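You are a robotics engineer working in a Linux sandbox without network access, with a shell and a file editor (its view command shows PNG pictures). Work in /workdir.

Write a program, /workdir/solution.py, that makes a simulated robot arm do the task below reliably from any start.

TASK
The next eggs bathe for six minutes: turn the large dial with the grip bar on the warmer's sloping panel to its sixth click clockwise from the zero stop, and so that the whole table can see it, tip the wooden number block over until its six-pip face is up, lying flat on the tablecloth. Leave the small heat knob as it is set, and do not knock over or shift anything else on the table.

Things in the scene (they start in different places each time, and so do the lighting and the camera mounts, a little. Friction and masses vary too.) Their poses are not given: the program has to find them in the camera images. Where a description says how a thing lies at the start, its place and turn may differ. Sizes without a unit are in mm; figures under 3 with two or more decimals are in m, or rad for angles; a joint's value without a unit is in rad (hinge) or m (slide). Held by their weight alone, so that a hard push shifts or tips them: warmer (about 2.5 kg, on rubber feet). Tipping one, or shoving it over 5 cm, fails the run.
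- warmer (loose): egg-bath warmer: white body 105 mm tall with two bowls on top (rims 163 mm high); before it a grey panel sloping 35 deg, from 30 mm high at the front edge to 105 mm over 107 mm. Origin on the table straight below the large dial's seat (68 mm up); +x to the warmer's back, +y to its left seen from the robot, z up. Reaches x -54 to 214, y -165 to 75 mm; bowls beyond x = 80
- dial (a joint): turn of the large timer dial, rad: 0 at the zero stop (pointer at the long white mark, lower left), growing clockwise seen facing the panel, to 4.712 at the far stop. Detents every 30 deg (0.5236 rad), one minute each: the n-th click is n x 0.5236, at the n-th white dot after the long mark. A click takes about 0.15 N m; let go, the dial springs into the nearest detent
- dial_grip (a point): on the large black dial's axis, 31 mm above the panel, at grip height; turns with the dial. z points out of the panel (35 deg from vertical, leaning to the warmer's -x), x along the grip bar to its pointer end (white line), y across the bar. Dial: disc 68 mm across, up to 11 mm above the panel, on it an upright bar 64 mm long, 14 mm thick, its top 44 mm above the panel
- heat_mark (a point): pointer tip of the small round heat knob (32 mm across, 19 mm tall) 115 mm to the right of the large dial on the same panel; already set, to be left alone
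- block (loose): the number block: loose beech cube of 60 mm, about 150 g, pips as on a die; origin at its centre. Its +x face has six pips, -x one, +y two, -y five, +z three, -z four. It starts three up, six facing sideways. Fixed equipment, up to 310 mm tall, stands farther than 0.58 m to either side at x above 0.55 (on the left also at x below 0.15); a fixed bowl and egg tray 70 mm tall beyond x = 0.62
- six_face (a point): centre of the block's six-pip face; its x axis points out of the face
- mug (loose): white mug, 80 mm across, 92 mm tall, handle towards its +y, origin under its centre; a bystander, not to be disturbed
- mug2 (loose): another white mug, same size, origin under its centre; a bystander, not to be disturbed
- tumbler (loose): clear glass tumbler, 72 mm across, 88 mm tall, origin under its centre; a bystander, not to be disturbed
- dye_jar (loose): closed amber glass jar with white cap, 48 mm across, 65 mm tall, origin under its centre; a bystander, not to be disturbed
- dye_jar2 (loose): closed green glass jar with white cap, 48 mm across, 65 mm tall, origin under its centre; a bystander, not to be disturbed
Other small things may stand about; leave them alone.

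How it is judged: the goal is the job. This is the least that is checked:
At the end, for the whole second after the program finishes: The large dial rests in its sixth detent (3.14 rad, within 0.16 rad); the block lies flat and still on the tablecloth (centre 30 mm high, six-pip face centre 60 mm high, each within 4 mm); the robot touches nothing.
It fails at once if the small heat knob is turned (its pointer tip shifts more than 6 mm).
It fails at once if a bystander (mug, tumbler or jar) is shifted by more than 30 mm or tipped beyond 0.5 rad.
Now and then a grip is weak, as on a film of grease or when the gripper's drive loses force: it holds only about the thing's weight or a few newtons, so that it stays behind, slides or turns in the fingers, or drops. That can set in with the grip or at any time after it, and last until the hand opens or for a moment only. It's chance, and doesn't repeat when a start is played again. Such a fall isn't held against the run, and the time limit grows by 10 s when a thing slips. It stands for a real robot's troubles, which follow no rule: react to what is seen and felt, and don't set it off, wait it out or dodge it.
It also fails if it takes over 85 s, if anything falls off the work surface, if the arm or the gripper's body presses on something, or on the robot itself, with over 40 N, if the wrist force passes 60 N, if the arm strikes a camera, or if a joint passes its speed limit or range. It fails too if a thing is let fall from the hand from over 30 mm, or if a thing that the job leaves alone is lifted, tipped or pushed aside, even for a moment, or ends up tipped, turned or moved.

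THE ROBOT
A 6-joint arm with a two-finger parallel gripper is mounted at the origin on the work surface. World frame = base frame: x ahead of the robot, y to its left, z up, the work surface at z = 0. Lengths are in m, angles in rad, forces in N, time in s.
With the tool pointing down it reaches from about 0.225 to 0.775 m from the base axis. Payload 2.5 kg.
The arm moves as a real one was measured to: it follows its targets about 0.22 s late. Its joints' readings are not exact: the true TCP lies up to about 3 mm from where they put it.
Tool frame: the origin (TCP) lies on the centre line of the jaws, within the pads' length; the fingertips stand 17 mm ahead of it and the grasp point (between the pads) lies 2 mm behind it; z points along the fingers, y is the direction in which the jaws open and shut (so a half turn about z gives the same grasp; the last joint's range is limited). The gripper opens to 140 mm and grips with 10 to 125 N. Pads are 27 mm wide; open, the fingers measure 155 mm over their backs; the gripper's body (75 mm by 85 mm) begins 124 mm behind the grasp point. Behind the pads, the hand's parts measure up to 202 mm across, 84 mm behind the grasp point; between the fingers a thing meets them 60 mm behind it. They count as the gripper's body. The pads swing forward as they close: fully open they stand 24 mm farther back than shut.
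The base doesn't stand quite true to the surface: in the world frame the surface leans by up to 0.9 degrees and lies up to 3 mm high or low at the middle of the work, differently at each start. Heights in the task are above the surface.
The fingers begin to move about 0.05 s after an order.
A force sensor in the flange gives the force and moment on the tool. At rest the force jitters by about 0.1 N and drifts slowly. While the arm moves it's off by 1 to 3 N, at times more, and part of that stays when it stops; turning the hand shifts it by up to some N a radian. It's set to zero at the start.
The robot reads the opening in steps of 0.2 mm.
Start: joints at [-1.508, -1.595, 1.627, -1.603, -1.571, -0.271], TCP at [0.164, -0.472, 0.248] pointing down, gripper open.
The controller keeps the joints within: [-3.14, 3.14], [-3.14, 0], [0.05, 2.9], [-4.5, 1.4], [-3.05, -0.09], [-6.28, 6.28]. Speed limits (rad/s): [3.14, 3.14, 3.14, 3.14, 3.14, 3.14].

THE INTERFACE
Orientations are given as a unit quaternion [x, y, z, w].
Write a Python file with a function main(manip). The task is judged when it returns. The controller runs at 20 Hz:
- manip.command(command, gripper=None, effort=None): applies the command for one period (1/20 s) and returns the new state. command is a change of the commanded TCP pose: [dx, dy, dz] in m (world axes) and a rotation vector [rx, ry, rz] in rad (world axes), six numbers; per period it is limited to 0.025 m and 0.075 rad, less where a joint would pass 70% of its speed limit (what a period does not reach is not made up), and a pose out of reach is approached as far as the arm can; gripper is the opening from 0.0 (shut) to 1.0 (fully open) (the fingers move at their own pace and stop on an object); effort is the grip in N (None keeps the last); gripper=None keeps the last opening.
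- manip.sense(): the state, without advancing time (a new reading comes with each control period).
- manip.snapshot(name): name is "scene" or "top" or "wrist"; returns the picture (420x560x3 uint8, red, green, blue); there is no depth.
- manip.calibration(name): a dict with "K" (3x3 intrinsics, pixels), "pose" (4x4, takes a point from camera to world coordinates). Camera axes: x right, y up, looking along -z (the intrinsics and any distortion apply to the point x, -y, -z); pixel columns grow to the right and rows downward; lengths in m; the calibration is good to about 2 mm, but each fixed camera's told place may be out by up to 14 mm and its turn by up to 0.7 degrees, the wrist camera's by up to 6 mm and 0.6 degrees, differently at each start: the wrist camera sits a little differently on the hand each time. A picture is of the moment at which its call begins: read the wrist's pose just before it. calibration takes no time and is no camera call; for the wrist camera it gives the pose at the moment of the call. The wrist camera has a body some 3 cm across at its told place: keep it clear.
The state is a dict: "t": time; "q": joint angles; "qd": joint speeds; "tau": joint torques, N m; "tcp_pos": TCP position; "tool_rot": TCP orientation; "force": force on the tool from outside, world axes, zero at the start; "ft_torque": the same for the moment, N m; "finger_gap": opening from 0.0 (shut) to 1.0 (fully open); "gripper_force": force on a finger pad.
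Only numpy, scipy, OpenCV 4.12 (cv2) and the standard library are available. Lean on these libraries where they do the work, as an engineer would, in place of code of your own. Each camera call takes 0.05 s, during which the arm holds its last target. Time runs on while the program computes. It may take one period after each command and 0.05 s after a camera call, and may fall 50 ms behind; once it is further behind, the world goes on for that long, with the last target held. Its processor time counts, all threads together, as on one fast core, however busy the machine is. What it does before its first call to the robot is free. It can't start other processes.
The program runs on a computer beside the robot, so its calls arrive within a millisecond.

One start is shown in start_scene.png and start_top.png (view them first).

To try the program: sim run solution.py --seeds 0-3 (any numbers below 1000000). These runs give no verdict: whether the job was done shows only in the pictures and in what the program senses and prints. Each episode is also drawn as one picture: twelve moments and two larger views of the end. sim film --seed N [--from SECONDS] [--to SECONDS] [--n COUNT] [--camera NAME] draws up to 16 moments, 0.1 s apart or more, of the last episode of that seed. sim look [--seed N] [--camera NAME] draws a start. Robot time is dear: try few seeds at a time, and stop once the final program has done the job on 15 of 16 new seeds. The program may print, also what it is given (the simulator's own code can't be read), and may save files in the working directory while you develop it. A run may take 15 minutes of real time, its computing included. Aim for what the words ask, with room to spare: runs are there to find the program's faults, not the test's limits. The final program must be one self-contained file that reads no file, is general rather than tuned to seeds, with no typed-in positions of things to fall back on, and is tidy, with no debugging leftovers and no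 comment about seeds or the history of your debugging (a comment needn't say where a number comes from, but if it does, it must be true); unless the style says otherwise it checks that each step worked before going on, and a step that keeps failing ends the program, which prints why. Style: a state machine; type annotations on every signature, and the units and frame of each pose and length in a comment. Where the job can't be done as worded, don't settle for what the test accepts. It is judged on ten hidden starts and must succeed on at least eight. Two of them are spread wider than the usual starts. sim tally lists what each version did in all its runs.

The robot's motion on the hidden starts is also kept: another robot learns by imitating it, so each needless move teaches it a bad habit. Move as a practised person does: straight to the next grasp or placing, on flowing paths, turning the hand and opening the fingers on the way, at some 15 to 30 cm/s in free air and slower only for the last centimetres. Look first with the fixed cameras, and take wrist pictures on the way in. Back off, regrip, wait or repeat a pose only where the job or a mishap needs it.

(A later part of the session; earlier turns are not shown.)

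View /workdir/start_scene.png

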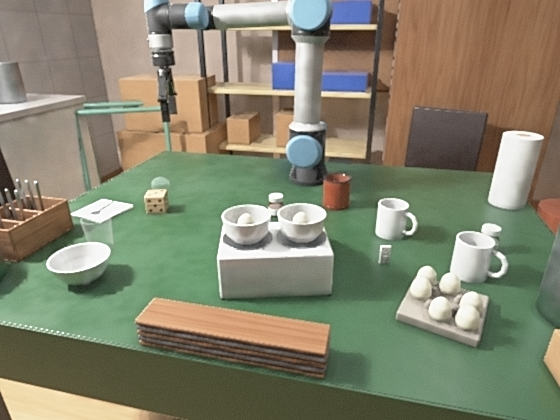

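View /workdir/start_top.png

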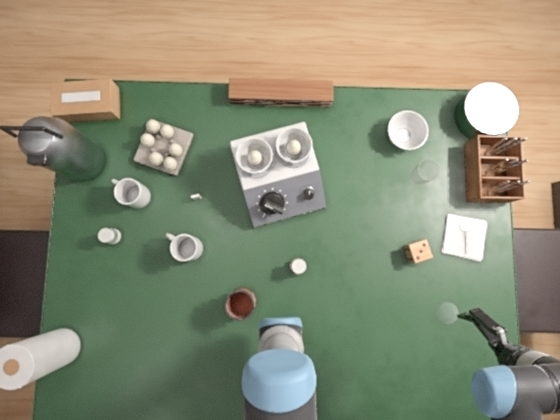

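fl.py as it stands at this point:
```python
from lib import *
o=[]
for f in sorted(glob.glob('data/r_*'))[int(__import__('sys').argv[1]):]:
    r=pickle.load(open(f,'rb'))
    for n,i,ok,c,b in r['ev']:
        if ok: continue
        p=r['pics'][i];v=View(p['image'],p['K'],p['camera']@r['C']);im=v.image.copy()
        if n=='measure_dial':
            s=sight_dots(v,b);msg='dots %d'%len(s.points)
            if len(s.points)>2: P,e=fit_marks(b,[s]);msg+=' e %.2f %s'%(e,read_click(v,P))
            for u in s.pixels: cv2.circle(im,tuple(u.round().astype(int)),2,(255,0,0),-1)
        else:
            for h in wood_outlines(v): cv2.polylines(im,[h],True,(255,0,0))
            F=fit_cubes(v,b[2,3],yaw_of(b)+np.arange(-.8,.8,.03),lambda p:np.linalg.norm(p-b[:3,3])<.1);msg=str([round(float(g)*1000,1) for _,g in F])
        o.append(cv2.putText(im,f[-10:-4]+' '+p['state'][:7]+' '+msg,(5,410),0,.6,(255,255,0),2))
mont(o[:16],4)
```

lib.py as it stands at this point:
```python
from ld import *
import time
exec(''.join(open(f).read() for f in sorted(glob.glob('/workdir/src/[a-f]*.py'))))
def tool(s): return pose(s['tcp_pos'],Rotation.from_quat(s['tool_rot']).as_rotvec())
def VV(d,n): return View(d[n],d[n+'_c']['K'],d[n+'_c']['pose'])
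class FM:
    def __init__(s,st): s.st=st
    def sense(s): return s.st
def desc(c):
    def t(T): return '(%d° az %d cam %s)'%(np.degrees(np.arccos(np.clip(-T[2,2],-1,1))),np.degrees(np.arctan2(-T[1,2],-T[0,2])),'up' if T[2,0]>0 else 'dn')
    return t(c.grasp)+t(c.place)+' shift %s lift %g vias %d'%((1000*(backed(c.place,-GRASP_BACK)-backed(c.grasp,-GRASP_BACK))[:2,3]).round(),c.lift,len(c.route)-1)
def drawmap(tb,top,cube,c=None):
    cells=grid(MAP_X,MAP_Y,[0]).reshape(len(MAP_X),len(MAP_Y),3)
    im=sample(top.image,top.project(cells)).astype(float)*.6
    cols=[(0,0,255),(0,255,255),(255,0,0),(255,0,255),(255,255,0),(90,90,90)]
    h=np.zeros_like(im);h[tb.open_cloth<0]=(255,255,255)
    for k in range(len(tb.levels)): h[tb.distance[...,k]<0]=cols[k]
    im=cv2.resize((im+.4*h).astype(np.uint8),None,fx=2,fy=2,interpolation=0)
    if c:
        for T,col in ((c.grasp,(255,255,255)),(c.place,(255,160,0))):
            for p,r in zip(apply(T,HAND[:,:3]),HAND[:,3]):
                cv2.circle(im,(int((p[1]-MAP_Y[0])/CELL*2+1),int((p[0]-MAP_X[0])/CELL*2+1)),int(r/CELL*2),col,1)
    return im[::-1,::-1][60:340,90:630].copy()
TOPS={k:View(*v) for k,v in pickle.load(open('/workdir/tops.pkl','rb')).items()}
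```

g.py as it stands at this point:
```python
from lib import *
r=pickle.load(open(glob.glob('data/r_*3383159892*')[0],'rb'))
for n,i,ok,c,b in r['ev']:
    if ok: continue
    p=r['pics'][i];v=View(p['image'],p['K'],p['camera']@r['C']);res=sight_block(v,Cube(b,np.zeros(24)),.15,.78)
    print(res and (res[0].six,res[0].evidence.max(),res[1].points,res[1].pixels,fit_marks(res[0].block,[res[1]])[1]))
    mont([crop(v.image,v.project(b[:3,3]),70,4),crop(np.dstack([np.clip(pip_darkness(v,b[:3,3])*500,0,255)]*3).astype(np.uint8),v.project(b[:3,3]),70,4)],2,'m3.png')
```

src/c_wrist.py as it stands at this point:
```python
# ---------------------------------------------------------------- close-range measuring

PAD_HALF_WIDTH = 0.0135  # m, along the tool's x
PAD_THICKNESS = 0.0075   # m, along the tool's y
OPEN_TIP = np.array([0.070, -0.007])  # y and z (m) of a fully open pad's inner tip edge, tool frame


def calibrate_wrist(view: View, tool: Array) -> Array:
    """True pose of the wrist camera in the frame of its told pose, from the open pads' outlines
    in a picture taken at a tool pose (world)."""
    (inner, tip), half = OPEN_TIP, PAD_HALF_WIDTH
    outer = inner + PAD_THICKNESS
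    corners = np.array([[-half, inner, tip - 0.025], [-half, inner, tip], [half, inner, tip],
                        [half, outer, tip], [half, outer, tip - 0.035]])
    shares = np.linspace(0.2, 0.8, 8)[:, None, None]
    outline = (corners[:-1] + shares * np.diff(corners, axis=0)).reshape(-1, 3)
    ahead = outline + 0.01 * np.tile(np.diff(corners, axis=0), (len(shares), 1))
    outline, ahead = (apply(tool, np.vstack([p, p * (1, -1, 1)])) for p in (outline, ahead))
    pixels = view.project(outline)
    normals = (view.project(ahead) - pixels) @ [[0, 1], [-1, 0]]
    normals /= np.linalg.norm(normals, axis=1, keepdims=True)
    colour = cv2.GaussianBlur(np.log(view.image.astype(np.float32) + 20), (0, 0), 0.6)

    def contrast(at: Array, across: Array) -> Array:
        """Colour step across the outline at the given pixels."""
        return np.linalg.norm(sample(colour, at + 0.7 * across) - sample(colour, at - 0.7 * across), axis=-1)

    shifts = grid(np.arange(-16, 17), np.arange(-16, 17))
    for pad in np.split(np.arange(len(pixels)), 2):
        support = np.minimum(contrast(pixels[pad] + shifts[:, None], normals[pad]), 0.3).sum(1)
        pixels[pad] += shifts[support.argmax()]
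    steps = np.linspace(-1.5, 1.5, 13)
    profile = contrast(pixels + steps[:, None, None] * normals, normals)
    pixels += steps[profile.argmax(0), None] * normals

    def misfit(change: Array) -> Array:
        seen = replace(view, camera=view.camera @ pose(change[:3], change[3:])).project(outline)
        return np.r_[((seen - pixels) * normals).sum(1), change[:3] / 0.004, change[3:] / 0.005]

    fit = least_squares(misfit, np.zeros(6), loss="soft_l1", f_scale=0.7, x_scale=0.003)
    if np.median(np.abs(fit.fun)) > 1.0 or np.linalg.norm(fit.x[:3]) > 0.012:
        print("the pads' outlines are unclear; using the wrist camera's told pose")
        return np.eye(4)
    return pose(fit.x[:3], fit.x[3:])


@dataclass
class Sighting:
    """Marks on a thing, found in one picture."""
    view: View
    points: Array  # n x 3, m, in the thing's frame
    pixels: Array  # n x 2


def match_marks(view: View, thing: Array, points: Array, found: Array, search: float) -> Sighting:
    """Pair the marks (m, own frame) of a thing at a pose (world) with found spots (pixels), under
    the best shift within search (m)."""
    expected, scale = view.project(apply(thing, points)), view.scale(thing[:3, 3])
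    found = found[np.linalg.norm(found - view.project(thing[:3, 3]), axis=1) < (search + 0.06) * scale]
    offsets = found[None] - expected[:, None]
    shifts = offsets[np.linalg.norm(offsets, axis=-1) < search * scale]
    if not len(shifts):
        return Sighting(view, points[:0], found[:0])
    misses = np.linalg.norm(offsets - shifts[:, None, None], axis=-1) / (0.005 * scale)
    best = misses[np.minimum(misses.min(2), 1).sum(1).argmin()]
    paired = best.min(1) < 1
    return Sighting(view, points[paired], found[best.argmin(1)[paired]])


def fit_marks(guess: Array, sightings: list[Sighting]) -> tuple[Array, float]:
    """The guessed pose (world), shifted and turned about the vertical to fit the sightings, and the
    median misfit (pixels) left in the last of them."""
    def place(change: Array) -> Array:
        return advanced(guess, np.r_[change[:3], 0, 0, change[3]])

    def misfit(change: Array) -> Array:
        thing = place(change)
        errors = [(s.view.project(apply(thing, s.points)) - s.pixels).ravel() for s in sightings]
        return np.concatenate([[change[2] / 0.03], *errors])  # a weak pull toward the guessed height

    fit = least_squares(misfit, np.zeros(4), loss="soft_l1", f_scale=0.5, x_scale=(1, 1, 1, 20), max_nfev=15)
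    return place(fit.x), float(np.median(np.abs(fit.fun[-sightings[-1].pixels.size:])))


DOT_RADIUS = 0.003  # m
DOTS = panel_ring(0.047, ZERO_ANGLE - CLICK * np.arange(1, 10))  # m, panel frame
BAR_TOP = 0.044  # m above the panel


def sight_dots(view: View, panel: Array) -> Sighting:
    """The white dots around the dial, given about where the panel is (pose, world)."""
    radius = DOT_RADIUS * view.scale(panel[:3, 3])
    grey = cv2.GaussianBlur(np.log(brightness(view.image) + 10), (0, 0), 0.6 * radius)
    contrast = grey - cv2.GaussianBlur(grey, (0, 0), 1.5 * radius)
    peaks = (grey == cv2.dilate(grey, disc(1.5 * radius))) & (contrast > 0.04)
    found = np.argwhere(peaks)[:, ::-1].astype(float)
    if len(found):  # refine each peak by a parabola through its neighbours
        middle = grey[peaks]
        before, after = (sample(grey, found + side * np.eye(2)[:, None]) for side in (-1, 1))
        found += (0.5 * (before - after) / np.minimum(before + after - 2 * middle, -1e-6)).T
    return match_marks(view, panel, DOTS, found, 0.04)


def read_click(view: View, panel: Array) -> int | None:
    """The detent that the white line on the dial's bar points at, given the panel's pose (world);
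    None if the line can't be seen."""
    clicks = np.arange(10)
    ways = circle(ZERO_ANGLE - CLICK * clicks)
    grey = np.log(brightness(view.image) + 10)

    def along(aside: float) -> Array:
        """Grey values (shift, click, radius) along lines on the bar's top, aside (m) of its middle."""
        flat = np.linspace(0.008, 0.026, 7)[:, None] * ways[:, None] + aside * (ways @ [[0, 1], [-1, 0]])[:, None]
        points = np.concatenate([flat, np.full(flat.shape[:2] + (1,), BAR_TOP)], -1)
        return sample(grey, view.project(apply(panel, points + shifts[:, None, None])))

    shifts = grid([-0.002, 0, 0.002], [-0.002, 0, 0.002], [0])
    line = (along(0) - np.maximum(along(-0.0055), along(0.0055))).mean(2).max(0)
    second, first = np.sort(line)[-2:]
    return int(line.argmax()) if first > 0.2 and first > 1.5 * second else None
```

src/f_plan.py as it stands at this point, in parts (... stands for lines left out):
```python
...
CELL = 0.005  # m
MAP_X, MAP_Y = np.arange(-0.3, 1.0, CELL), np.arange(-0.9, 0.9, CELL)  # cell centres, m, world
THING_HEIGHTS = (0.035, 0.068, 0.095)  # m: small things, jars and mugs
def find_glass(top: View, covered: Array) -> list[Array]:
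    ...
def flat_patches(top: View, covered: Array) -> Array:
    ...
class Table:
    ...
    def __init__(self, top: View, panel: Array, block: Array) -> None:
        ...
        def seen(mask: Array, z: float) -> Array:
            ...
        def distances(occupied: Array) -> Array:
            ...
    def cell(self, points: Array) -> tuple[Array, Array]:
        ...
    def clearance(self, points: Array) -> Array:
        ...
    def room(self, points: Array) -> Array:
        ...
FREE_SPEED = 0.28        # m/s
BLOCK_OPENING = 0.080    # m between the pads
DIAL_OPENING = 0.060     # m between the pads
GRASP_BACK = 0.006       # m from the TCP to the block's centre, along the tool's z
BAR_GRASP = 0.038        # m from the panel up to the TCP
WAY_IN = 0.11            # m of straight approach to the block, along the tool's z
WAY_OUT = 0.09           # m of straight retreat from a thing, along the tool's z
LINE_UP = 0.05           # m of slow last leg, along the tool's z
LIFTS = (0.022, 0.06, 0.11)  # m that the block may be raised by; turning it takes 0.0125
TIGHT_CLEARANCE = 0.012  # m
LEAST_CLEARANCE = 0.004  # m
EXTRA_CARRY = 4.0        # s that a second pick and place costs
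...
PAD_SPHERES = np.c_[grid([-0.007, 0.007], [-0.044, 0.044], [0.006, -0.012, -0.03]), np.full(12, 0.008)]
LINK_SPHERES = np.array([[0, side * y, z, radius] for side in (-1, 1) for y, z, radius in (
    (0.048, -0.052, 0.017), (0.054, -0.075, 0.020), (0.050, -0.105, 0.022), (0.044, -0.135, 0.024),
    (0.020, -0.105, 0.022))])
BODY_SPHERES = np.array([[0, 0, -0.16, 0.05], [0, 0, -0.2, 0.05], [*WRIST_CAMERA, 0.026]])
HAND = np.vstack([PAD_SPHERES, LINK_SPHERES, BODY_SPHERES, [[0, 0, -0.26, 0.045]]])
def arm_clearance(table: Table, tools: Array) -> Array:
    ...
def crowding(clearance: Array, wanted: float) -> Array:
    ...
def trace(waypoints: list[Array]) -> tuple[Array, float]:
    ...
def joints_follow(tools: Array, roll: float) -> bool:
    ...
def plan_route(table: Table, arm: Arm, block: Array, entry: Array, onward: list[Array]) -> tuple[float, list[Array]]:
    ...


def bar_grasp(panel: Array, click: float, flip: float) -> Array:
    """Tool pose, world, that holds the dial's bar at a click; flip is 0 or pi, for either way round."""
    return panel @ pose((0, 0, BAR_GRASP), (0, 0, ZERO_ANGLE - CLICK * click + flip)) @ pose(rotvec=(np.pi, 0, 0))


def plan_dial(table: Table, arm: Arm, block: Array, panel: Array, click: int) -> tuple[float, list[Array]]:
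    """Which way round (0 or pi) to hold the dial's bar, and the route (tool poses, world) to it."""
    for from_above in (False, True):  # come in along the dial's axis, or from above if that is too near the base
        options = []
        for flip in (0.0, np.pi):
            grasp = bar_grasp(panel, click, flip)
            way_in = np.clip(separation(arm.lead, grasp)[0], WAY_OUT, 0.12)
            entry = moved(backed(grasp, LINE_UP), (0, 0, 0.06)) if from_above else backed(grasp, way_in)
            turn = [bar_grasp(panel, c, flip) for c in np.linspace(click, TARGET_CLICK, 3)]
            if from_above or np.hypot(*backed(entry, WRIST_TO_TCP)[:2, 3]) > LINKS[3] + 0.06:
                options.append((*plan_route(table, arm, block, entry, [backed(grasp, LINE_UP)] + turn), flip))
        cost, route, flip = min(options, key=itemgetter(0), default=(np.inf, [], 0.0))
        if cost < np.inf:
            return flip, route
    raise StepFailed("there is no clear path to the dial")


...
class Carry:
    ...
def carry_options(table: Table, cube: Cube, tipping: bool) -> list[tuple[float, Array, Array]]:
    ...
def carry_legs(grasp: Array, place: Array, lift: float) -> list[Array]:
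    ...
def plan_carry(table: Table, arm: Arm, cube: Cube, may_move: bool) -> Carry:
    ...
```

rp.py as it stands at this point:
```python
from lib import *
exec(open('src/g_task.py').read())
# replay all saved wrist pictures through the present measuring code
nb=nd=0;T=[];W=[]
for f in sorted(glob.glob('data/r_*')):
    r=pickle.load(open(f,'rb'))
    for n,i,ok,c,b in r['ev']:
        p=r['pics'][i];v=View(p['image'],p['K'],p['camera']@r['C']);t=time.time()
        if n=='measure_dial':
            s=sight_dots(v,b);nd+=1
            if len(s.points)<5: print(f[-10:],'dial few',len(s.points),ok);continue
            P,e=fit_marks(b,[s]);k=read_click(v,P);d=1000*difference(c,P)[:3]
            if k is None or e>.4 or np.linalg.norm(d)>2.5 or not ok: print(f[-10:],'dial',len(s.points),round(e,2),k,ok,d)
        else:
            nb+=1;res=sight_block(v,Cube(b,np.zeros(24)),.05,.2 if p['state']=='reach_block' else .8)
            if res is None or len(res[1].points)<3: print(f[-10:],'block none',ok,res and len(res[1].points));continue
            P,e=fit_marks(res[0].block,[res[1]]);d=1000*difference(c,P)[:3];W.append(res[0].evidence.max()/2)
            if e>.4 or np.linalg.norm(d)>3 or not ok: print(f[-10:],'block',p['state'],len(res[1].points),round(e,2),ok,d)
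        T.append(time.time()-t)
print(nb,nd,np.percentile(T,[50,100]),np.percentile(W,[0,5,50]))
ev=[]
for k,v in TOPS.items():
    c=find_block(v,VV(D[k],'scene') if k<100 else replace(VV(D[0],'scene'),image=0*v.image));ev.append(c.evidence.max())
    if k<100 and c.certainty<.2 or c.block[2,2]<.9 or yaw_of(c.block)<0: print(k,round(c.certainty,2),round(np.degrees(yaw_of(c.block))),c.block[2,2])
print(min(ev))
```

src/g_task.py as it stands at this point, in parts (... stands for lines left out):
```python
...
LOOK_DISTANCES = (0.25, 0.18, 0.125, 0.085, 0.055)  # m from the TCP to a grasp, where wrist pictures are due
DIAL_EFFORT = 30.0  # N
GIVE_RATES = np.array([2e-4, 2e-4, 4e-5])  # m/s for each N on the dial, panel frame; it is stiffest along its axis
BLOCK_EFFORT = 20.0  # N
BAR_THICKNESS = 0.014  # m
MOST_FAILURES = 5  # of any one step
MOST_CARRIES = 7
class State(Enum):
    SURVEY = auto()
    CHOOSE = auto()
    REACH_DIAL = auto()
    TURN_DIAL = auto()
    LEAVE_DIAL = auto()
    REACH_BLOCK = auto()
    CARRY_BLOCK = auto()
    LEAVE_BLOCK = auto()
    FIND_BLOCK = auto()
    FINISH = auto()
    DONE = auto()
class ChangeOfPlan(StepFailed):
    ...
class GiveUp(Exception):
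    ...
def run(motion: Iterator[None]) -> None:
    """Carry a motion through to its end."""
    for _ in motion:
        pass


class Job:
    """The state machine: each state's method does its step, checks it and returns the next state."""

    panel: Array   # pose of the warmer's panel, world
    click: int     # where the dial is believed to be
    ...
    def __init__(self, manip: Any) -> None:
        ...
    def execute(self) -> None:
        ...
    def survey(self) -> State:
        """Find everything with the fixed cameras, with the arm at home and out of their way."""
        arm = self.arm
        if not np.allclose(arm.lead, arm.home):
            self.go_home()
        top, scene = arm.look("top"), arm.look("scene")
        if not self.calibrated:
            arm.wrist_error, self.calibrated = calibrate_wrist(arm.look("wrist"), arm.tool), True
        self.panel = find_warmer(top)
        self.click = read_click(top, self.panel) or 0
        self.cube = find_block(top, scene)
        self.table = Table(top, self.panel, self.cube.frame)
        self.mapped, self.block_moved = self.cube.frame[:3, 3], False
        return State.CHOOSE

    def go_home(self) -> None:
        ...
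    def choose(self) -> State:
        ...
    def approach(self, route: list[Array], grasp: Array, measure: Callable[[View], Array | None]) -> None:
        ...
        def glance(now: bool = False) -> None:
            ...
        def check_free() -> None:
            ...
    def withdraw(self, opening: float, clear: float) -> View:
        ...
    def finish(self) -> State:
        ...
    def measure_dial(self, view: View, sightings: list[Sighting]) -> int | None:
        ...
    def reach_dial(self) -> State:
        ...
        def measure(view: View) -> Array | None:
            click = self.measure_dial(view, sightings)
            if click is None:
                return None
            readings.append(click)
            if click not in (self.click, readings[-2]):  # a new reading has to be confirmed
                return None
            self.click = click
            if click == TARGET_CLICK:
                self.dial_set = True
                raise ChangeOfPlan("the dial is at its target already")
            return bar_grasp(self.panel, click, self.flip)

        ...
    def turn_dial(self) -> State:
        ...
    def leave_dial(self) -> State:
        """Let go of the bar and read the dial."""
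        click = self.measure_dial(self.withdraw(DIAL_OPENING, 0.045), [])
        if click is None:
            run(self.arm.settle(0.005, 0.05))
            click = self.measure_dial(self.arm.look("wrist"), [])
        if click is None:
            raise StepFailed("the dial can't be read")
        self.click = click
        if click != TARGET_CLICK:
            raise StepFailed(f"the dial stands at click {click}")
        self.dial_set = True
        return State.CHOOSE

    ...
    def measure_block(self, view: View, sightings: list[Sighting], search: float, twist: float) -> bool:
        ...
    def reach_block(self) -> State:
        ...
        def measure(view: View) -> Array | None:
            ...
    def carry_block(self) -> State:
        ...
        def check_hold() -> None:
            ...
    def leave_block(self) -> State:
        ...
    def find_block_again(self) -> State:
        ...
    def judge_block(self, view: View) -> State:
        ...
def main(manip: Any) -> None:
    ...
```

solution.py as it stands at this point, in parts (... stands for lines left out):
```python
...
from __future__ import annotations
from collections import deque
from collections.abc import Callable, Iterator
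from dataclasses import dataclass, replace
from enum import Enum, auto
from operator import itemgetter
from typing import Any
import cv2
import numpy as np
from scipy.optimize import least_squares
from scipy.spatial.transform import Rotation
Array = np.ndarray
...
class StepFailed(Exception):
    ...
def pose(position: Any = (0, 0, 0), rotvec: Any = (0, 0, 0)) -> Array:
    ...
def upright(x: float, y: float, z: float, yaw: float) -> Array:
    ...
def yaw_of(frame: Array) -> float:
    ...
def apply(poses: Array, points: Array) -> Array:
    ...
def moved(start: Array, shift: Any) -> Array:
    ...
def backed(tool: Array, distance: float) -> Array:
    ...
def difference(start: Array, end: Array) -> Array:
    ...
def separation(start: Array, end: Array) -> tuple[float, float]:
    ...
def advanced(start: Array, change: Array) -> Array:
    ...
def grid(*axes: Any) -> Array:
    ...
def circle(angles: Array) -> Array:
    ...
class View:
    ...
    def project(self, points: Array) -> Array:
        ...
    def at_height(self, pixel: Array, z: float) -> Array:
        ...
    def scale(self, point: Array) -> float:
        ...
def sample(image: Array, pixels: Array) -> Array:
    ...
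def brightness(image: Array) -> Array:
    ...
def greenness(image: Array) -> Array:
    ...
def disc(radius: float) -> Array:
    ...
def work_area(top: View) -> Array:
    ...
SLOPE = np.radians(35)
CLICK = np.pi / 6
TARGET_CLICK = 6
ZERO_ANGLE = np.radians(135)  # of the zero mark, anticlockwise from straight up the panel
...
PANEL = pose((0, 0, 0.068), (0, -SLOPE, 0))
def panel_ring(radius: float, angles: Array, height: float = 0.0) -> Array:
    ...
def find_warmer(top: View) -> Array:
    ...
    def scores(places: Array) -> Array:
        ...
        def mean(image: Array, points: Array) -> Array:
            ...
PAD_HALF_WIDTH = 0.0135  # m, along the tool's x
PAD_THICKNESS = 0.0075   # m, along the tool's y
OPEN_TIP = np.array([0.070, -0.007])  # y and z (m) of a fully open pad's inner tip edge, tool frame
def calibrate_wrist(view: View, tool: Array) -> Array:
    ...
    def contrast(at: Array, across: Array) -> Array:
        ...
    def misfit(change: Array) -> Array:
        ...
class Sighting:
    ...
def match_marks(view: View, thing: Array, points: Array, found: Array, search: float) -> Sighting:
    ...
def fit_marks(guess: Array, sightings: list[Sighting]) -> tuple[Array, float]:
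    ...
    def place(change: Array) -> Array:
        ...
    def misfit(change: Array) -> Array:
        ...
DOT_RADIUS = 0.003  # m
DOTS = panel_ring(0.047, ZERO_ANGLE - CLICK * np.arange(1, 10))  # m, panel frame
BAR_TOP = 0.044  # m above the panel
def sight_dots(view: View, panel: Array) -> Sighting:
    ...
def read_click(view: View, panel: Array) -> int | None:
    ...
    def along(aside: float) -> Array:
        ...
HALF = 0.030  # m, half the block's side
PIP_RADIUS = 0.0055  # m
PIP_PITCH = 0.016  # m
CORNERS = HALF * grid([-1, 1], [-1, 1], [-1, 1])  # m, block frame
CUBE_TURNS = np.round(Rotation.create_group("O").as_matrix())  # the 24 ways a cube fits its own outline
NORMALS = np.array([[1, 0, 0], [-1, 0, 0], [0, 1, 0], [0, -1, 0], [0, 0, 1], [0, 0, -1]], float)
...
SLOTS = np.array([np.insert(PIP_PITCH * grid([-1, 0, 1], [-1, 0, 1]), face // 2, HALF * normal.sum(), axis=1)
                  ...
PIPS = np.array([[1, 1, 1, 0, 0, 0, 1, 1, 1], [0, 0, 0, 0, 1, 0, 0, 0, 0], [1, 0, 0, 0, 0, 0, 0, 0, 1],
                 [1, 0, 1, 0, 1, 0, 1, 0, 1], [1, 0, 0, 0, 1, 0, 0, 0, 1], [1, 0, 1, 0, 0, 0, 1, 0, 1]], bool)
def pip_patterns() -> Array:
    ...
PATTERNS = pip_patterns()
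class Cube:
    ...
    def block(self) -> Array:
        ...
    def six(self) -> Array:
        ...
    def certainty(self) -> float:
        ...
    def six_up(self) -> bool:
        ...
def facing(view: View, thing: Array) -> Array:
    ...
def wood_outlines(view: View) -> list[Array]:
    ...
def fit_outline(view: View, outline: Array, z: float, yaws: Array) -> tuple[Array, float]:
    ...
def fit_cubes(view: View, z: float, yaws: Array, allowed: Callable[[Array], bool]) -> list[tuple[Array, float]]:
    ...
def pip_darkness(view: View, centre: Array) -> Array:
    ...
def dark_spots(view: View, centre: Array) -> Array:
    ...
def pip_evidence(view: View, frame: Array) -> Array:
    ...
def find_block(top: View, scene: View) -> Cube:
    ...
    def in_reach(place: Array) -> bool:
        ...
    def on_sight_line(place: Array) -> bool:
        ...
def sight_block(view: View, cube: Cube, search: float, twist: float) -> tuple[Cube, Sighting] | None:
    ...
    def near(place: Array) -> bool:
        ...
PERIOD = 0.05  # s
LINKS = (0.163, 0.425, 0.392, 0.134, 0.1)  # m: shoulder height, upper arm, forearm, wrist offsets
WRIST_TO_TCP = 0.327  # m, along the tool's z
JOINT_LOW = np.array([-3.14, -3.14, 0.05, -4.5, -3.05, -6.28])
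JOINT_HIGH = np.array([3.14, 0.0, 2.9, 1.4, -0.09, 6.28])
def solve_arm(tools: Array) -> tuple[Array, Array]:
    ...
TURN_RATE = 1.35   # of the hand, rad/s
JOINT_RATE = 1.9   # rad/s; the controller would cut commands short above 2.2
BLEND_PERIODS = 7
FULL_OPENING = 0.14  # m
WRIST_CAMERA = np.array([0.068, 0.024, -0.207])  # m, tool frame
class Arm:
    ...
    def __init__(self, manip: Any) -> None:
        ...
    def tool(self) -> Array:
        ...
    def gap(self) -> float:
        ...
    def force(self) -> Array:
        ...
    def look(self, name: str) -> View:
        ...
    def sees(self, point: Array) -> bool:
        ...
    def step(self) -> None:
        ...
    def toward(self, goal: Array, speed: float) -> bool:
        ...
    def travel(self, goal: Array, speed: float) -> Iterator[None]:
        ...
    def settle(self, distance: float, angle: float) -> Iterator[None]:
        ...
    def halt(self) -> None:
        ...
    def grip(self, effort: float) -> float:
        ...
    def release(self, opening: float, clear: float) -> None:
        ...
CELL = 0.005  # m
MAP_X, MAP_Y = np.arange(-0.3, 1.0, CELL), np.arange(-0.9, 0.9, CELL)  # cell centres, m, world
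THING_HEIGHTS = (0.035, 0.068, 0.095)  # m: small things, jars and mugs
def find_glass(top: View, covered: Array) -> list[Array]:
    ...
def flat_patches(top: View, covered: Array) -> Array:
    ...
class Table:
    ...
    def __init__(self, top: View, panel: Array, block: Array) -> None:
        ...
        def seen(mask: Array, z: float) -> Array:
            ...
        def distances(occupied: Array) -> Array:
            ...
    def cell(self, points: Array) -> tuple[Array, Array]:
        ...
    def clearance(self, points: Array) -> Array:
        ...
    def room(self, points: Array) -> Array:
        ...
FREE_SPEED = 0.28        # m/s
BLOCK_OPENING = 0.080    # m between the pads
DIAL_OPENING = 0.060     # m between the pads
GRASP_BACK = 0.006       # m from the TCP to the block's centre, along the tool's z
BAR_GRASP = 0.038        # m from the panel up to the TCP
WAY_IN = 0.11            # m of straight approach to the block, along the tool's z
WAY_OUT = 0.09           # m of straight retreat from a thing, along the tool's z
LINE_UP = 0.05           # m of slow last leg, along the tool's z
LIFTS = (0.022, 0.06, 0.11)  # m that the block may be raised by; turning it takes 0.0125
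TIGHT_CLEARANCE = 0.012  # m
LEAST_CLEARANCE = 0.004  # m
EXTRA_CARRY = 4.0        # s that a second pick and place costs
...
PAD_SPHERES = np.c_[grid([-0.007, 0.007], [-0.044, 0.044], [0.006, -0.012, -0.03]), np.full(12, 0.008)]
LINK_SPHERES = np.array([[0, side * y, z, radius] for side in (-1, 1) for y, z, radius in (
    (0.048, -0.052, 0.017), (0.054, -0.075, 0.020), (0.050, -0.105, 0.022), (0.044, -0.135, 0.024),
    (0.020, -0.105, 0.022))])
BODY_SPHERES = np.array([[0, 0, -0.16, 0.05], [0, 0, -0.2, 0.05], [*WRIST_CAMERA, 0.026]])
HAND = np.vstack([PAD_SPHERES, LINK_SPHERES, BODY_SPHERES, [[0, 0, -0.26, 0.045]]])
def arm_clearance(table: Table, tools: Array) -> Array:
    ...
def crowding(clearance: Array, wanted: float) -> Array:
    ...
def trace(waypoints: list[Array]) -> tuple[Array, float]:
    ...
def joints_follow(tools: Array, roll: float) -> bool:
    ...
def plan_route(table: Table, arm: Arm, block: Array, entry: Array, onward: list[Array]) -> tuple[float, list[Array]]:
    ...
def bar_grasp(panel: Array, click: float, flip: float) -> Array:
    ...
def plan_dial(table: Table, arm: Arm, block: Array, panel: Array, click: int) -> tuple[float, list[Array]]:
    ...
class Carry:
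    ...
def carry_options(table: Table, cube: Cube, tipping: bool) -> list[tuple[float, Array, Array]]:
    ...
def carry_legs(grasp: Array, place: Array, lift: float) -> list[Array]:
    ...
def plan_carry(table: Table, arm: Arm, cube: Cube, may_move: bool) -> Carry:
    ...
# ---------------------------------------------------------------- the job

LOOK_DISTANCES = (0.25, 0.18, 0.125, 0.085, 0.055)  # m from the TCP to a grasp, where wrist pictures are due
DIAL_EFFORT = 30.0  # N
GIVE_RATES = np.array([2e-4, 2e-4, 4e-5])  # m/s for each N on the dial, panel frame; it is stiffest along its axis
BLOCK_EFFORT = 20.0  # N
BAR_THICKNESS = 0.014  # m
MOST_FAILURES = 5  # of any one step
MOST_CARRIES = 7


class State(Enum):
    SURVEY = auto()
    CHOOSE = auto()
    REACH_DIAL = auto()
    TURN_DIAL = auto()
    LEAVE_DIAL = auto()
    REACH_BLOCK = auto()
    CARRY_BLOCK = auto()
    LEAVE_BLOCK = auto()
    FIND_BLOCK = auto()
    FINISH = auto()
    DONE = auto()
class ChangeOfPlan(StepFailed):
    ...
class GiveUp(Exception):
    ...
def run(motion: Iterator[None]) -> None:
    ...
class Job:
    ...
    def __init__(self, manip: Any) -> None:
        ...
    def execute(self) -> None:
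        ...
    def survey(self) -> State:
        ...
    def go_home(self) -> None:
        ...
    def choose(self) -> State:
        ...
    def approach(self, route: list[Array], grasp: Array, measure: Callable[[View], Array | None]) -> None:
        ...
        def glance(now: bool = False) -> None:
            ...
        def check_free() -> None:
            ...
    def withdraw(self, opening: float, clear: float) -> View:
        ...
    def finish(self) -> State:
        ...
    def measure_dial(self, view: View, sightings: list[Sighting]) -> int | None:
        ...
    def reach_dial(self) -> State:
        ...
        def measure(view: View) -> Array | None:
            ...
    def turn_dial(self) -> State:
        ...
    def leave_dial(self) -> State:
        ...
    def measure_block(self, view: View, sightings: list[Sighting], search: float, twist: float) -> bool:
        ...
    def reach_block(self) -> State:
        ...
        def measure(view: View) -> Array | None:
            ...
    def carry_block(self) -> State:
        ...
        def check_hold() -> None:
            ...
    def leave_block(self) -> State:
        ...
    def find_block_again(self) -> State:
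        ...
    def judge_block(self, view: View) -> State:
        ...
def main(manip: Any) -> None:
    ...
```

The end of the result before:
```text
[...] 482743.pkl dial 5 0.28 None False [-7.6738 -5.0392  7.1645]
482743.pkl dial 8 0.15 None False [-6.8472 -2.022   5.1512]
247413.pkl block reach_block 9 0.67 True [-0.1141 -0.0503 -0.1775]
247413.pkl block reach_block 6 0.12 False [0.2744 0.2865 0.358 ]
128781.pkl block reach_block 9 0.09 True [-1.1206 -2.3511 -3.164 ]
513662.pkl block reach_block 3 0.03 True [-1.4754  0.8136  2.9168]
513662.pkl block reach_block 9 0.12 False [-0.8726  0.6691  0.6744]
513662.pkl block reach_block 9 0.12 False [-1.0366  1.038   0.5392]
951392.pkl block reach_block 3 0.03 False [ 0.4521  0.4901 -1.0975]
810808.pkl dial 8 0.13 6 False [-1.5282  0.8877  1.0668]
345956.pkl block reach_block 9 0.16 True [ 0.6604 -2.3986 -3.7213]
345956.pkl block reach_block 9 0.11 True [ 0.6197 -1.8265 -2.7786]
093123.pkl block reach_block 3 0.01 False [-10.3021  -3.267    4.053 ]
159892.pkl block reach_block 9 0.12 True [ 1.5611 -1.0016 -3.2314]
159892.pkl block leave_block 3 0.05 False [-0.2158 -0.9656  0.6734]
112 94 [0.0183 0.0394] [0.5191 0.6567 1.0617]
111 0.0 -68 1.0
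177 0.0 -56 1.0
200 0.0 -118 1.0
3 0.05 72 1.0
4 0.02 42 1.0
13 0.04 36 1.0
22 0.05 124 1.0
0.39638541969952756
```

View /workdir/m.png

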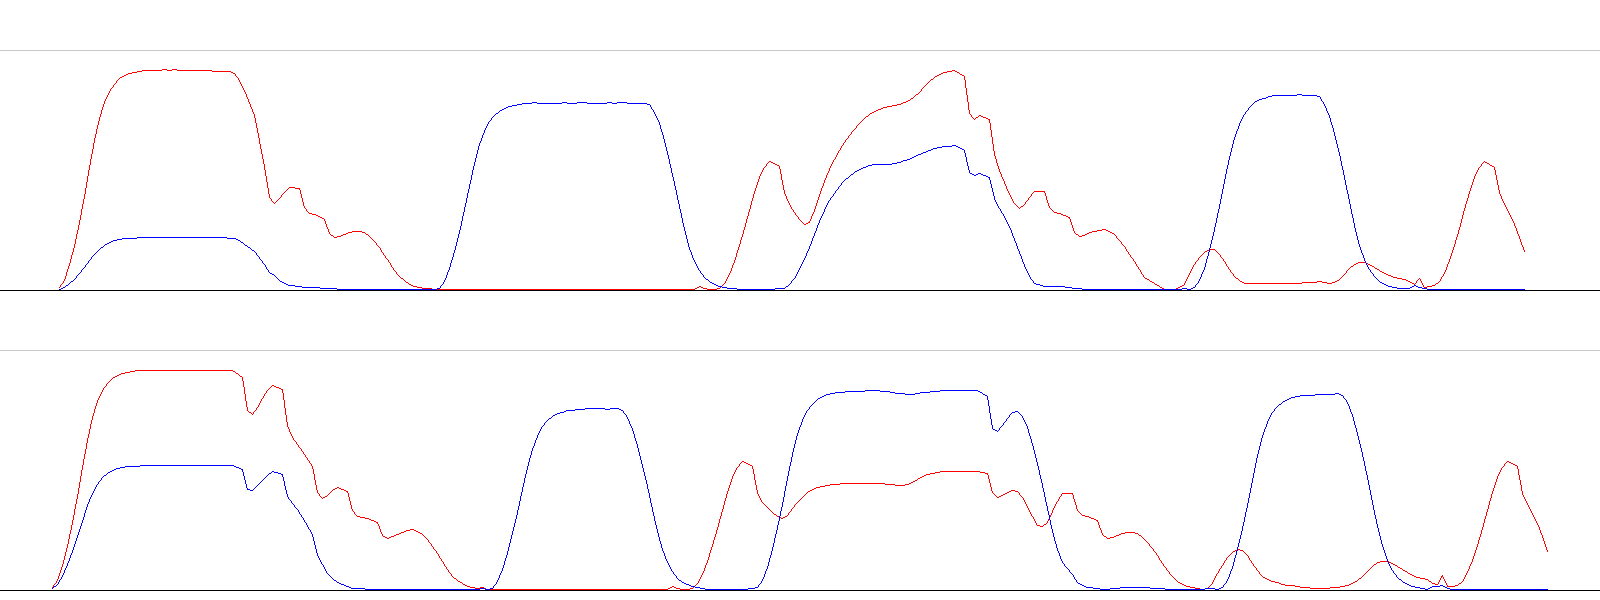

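```bash
cd /workdir; sim run solution.py --seeds 1000-1007
```

```text
seed 1000: ran (22.48 s, 0.48 s of it while the program computed)
  peaks (forces smoothed over 0.04 s; joint_speed as a share of its limit): {'wrist_N': 14.97, 'joint_speed': 0.56}
  printed:
    Done: the dial is at its sixth click and the block lies six up
seed 1001: ran (15.51 s, 0.51 s of it while the program computed)
  peaks (forces smoothed over 0.04 s; joint_speed as a share of its limit): {'wrist_N': 12.95, 'joint_speed': 0.4}
  printed:
    Done: the dial is at its sixth click and the block lies six up
seed 1002: ran (34.33 s, 1.52 s of it while the program computed)
  peaks (forces smoothed over 0.04 s; joint_speed as a share of its limit): {'wrist_N': 1.19, 'joint_speed': 0.27}
  printed:
    REACH_DIAL: the wrist camera does not show the thing to grasp
    REACH_DIAL: the wrist camera does not show the thing to grasp
    REACH_DIAL: the wrist camera does not show the thing to grasp
    REACH_DIAL: the wrist camera does not show the thing to grasp
    REACH_DIAL: the wrist camera does not show the thing to grasp
    Giving up: REACH_DIAL failed 5 times, last because the wrist camera does not show the thing to grasp
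seed 1003: ran (16.41 s, 0.31 s of it while the program computed)
  peaks (forces smoothed over 0.04 s; joint_speed as a share of its limit): {'wrist_N': 13.17, 'joint_speed': 0.44}
  printed:
    Done: the dial is at its sixth click and the block lies six up
seed 1004: ran (17.62 s, 0.27 s of it while the program computed)
  peaks (forces smoothed over 0.04 s; joint_speed as a share of its limit): {'wrist_N': 13.94, 'joint_speed': 0.43}
  printed:
    Done: the dial is at its sixth click and the block lies six up
seed 1005: ran (16.98 s, 0.23 s of it while the program computed)
  peaks (forces smoothed over 0.04 s; joint_speed as a share of its limit): {'wrist_N': 20.94, 'joint_speed': 0.59}
  printed:
    Done: the dial is at its sixth click and the block lies six up
seed 1006: ran (16.74 s, 0.29 s of it while the program computed)
  peaks (forces smoothed over 0.04 s; joint_speed as a share of its limit): {'wrist_N': 13.6, 'joint_speed': 0.42}
  printed:
    Done: the dial is at its sixth click and the block lies six up
seed 1007: ran (17.15 s, 0.4 s of it while the program computed)
  peaks (forces smoothed over 0.04 s; joint_speed as a share of its limit): {'wrist_N': 13.98, 'joint_speed': 0.57}
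  printed:
    Done: the dial is at its sixth click and the block lies six up
seed 1000 drawn, picture: /workdir/pics/film_51_1000.png
seed 1001 drawn, picture: /workdir/pics/film_51_1001.png
seed 1002 drawn, picture: /workdir/pics/film_51_1002.png
seed 1003 drawn, picture: /workdir/pics/film_51_1003.png
seed 1004 drawn, picture: /workdir/pics/film_51_1004.png
seed 1005 drawn, picture: /workdir/pics/film_51_1005.png
seed 1006 drawn, picture: /workdir/pics/film_51_1006.png
seed 1007 drawn, picture: /workdir/pics/film_51_1007.png
8 run
```

View /workdir/pics/film_51_1002.png

```bash
cd /workdir; sed 's/^MOST_FAILURES = 5/MOST_FAILURES = 1/' dev.py > dev1.py; sim run dev1.py --seeds 1002-1002; python3 fl.py -1
```

View /workdir/m.png

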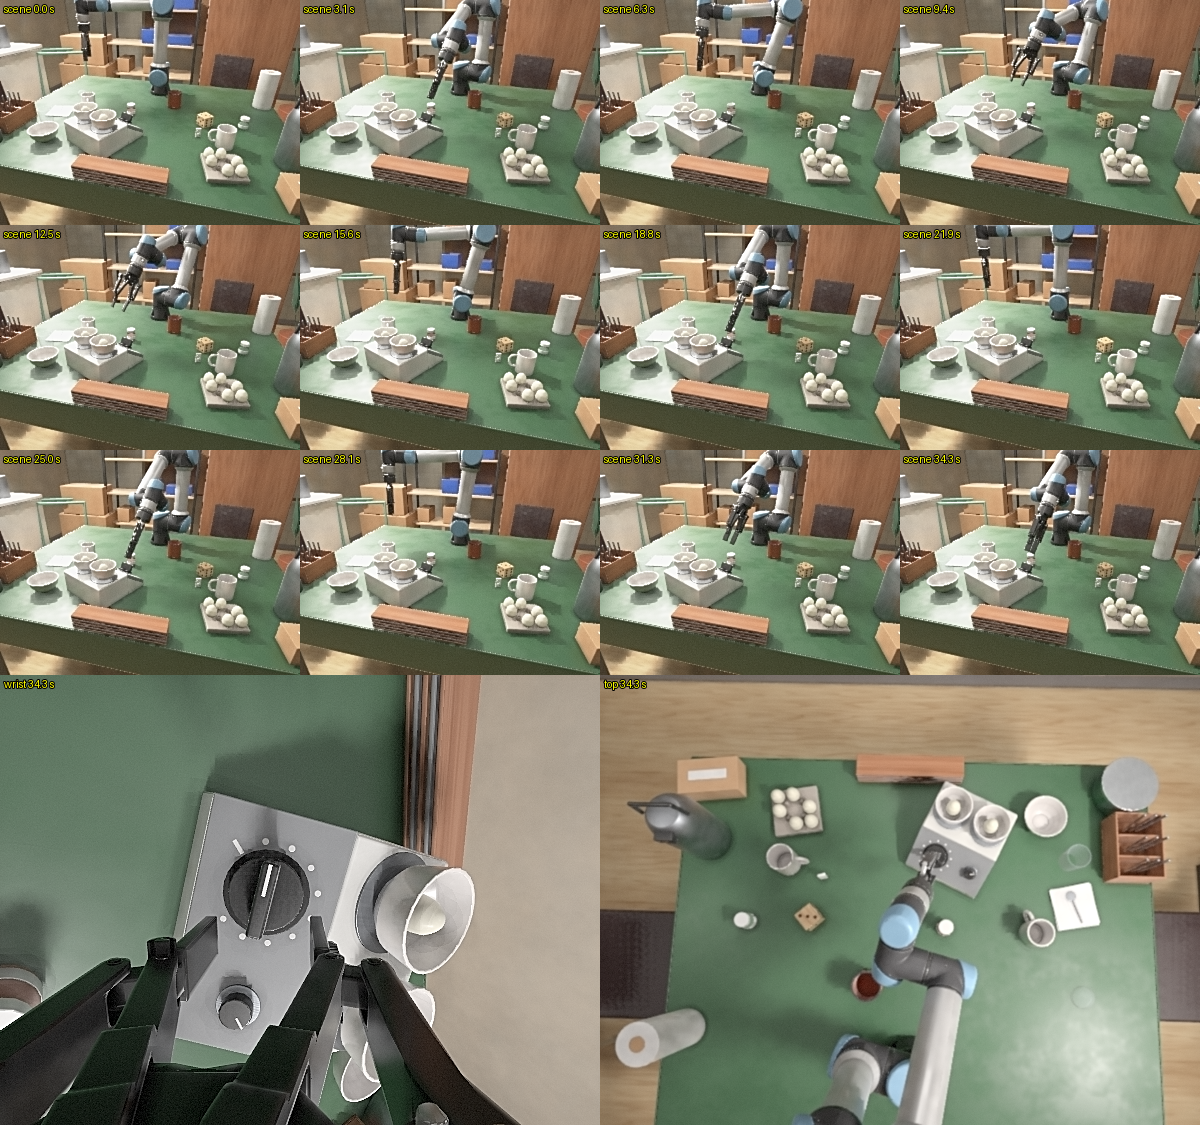

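```text
seed 1002: ran (5.84 s, 0.24 s of it while the program computed)
  peaks (forces smoothed over 0.04 s; joint_speed as a share of its limit): {'wrist_N': 1.03, 'joint_speed': 0.27}
  printed:
     0.00- 0.39 survey Fmax 0.0 click 0 cert 0.99
           measure_dial None d 167 [0. 0. 0. 0.] 0
           measure_dial None d 121 [0. 0. 0. 0.] 0
           measure_dial None d 92 [0. 0. 0. 0.] 0
           measure_dial None d 88 [0. 0. 0. 0.] 0
           measure_dial None d 88 [0. 0. 0. 0.] 0
     0.39- 4.44 reach_dial Fmax 2.0 
    REACH_DIAL: the wrist camera does not show the thing to grasp
    Giving up: REACH_DIAL failed 1 times, last because the wrist camera does not show the thing to grasp
    /workdir/data/r_1799225844448483674.pkl
seed 1002 drawn, picture: /workdir/pics/film_52_1002.png
1 run
```

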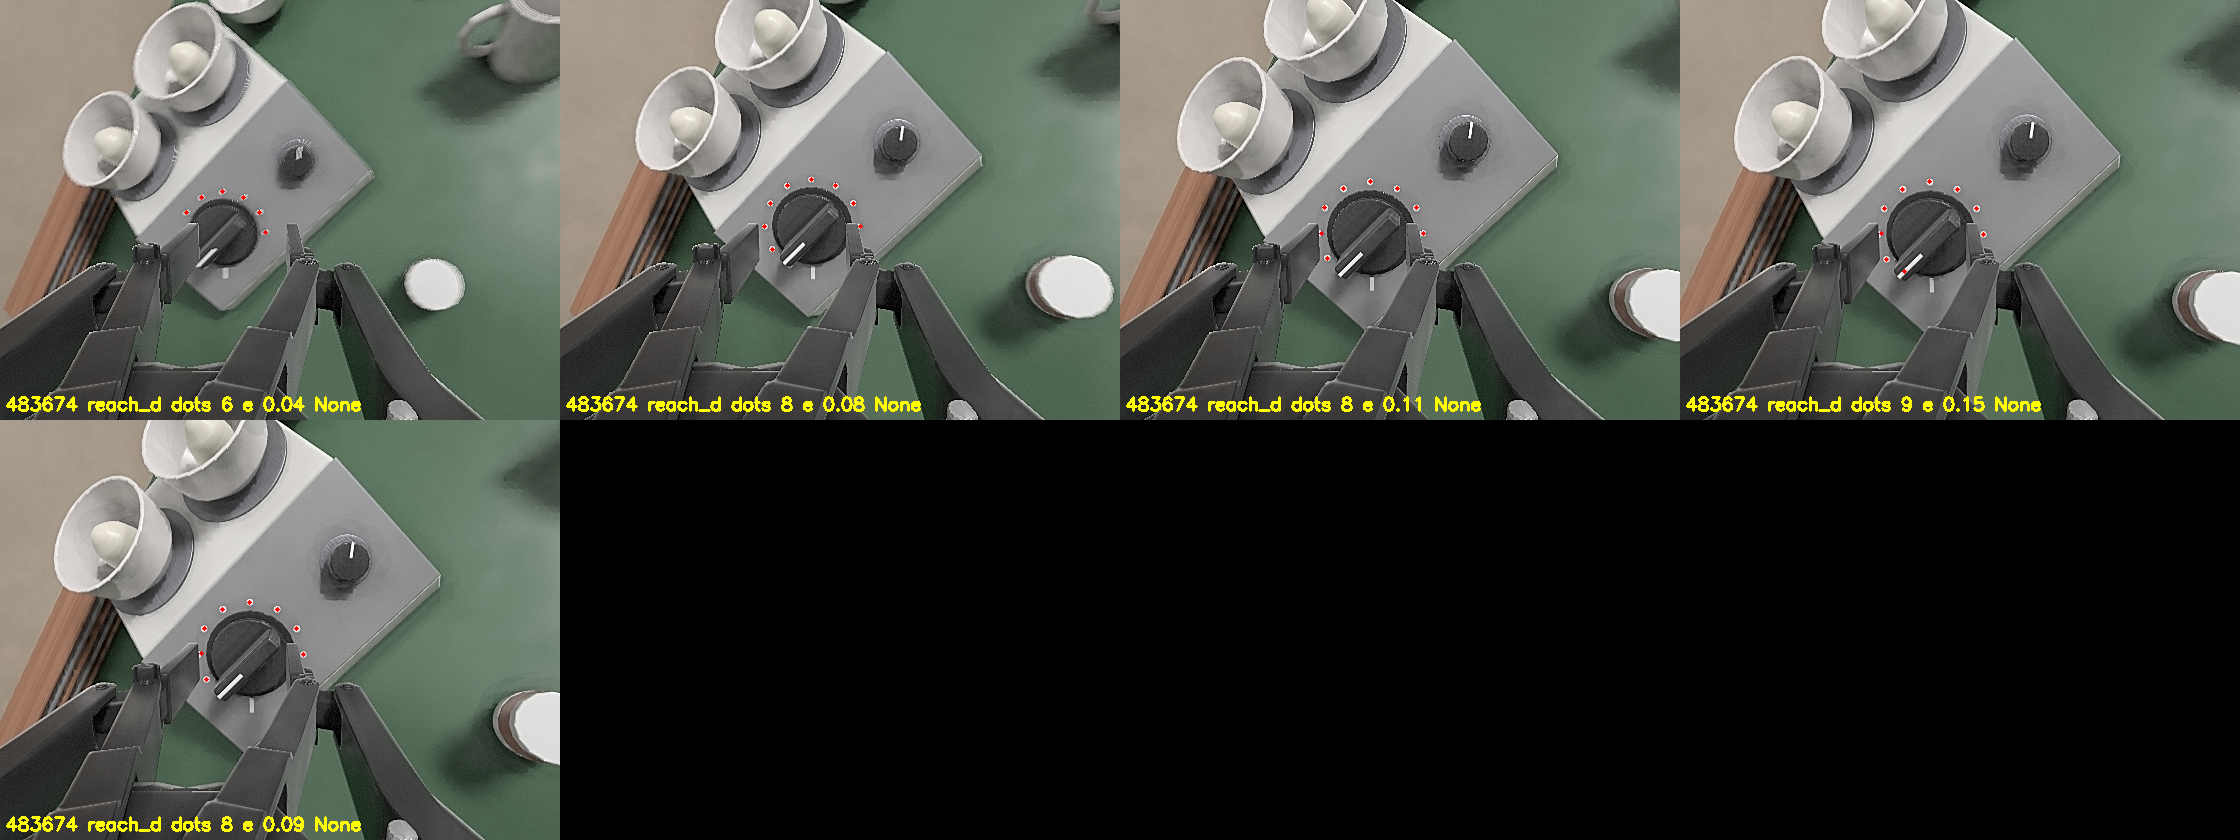

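```bash
cd /workdir; python3 - <<'E'
def R(a,b):
    global s
    assert s.count(a)==1,a
    s=s.replace(a,b)
s=open('src/c_wrist.py').read()
R('''-> int | None:
    """The detent that the white line on the dial's bar points at, given the panel's pose (world);
    None if the line can't be seen."""
    clicks = np.arange(10)''','''-> float | None:
    """Where the white line on the dial's bar points, in clicks from zero (it may rest between two),
    given the panel's pose (world); None if the line can't be seen."""
    clicks = np.arange(-0.8, 9.8, 0.1)''')
R("np.linspace(0.008, 0.026, 7)","np.linspace(0.005, 0.027, 9)")
a=s.index("    second, first")
s=s[:a]+'''    near = np.abs(clicks - clicks[line.argmax()]) < 0.85
    if line.max() < max(0.2, 1.5 * line[~near].max()):
        return None
    return float(np.clip(np.average(clicks, weights=near * np.maximum(line - 0.7 * line.max(), 0)), 0, 9))
'''
open('src/c_wrist.py','w').write(s)
s=open('src/f_plan.py').read()
R("panel: Array, click: int)","panel: Array, click: float)")
open('src/f_plan.py','w').write(s)
s=open('src/g_task.py').read()
R("    click: int     # where the dial is believed to be","    click: float   # where the dial is believed to be, in clicks from zero")
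R("read_click(top, self.panel) or 0","read_click(top, self.panel) or 0.0")
R("-> int | None","-> float | None")
R("MOST_FAILURES = 5 ","CLICK_TOLERANCE = 0.25  # clicks\nMOST_FAILURES = 5 ")
R('''            readings.append(click)
            if click not in (self.click, readings[-2]):  # a new reading has to be confirmed
                return None
            self.click = click
            if click == TARGET_CLICK:''','''            confirmed = min(abs(click - self.click), abs(click - readings[-1])) < 0.5
            readings.append(click)
            if not confirmed:
                return None
            self.click = click
            if abs(click - TARGET_CLICK) < CLICK_TOLERANCE:''')
R('''        if click != TARGET_CLICK:
            raise StepFailed(f"the dial stands at click {click}")''','''        if abs(click - TARGET_CLICK) > CLICK_TOLERANCE:
            raise StepFailed(f"the dial stands at click {click:.1f}")''')
open('src/g_task.py','w').write(s)
E
cat > g.py <<'E'
from lib import *
for f in sorted(glob.glob('data/r_*')):
    r=pickle.load(open(f,'rb'));p=r['pics'][0];v=View(p['image'],p['K'],p['camera']);o=[read_click(v,find_warmer(v))]
    for n,i,ok,c,b in r['ev']:
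        if n!='measure_dial': continue
        p=r['pics'][i];v=View(p['image'],p['K'],p['camera']@r['C']);s=sight_dots(v,b)
        o.append(read_click(v,fit_marks(b,[s])[0]) if len(s.points)>4 else -1)
    print(f[-10:-4],' '.join('None' if x is None else '%.2f'%x for x in o))
print(sorted([round(x,1) if (x:=read_click(v,find_warmer(v))) is not None else -9 for v in TOPS.values()]))
E
python3 g.py
```

```text
482743 0.91 None 8.31 1.00 0.99 0.99 5.99
247413 0.81 1.03 1.02 1.03 1.03 6.00
217711 1.00 1.01 1.01 1.02 1.00 1.02 5.98
128781 0.88 0.98 6.05
273046 0.98 0.98 0.97 0.98 5.97
042510 2.12 1.99 2.05 1.99 1.98 1.97 5.97
086006 2.98 3.00 2.98 2.95 5.96
513662 None 0.00 0.00 0.02 0.01 5.97
951392 2.03 1.99 1.98 1.99 1.96 5.99
810808 0.01 0.02 0.01 0.00 0.00 6.01 5.99
312457 0.00 0.00 0.00 0.00 1.99 2.01 5.98
345956 0.00 0.03 0.02 0.03 0.04 6.01
787779 0.00 0.00 0.02 0.05 0.02 0.02 2.01 2.03 5.98
718700 2.97 3.00 3.02 None 3.00 3.00 5.98
871237 1.01 1.01 0.98 1.01 0.97 6.00
093123 0.88 0.94 0.99 0.98 1.01 6.00
443173 3.02 3.01 3.00 3.04 3.01 3.12 6.00
159892 0.00 0.00 0.00 0.00 5.98
483674 1.51 1.53 1.50 1.50 1.48 1.50
[-9, -9, 0.0, 0.0, 0.0, 0.0, 0.0, 0.0, 0.0, 0.0, 0.0, 0.0, 0.0, 0.0, 0.0, 0.0, 0.0, 0.0, 0.0, 0.0, 0.0, 0.0, 0.0, 0.0, 0.0, 0.0, 0.0, 0.0, 0.0, 0.0, 0.4, 0.5, 0.6, 0.7, 0.8, 0.8, 0.9, 0.9, 0.9, 0.9, 0.9, 0.9, 0.9, 0.9, 0.9, 0.9, 0.9, 0.9, 0.9, 0.9, 0.9, 0.9, 0.9, 0.9, 0.9, 0.9, 1.0, 1.0, 1.0, 1.0, 1.0, 1.0, 1.0, 1.0, 1.0, 1.0, 1.0, 1.0, 1.0, 1.0, 1.0, 1.0, 1.0, 1.0, 1.1, 1.1, 1.5, 1.9, 1.9, 2.0, 2.0, 2.0, 2.0, 2.0, 2.0, 2.0, 2.0, 2.0, 2.0, 2.0, 2.0, 2.0, 2.0, 2.0, 2.0, 2.0, 2.0, 2.0, 2.0, 2.0, 2.0, 2.0, 2.1, 2.1, 2.1, 2.1, 2.1, 2.1, 2.1, 2.1, 2.1, 2.1, 2.1, 2.1, 2.1, 2.1, 2.1, 2.1, 2.2, 2.3, 2.4, 2.5, 2.6, 2.6, 2.6, 2.9, 2.9, 3.0, 3.0, 3.0, 3.0, 3.0, 3.0, 3.0, 3.0, 3.1, 3.1, 3.1, 3.1, 3.1, 3.1, 3.1, 3.2, 3.3]
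```

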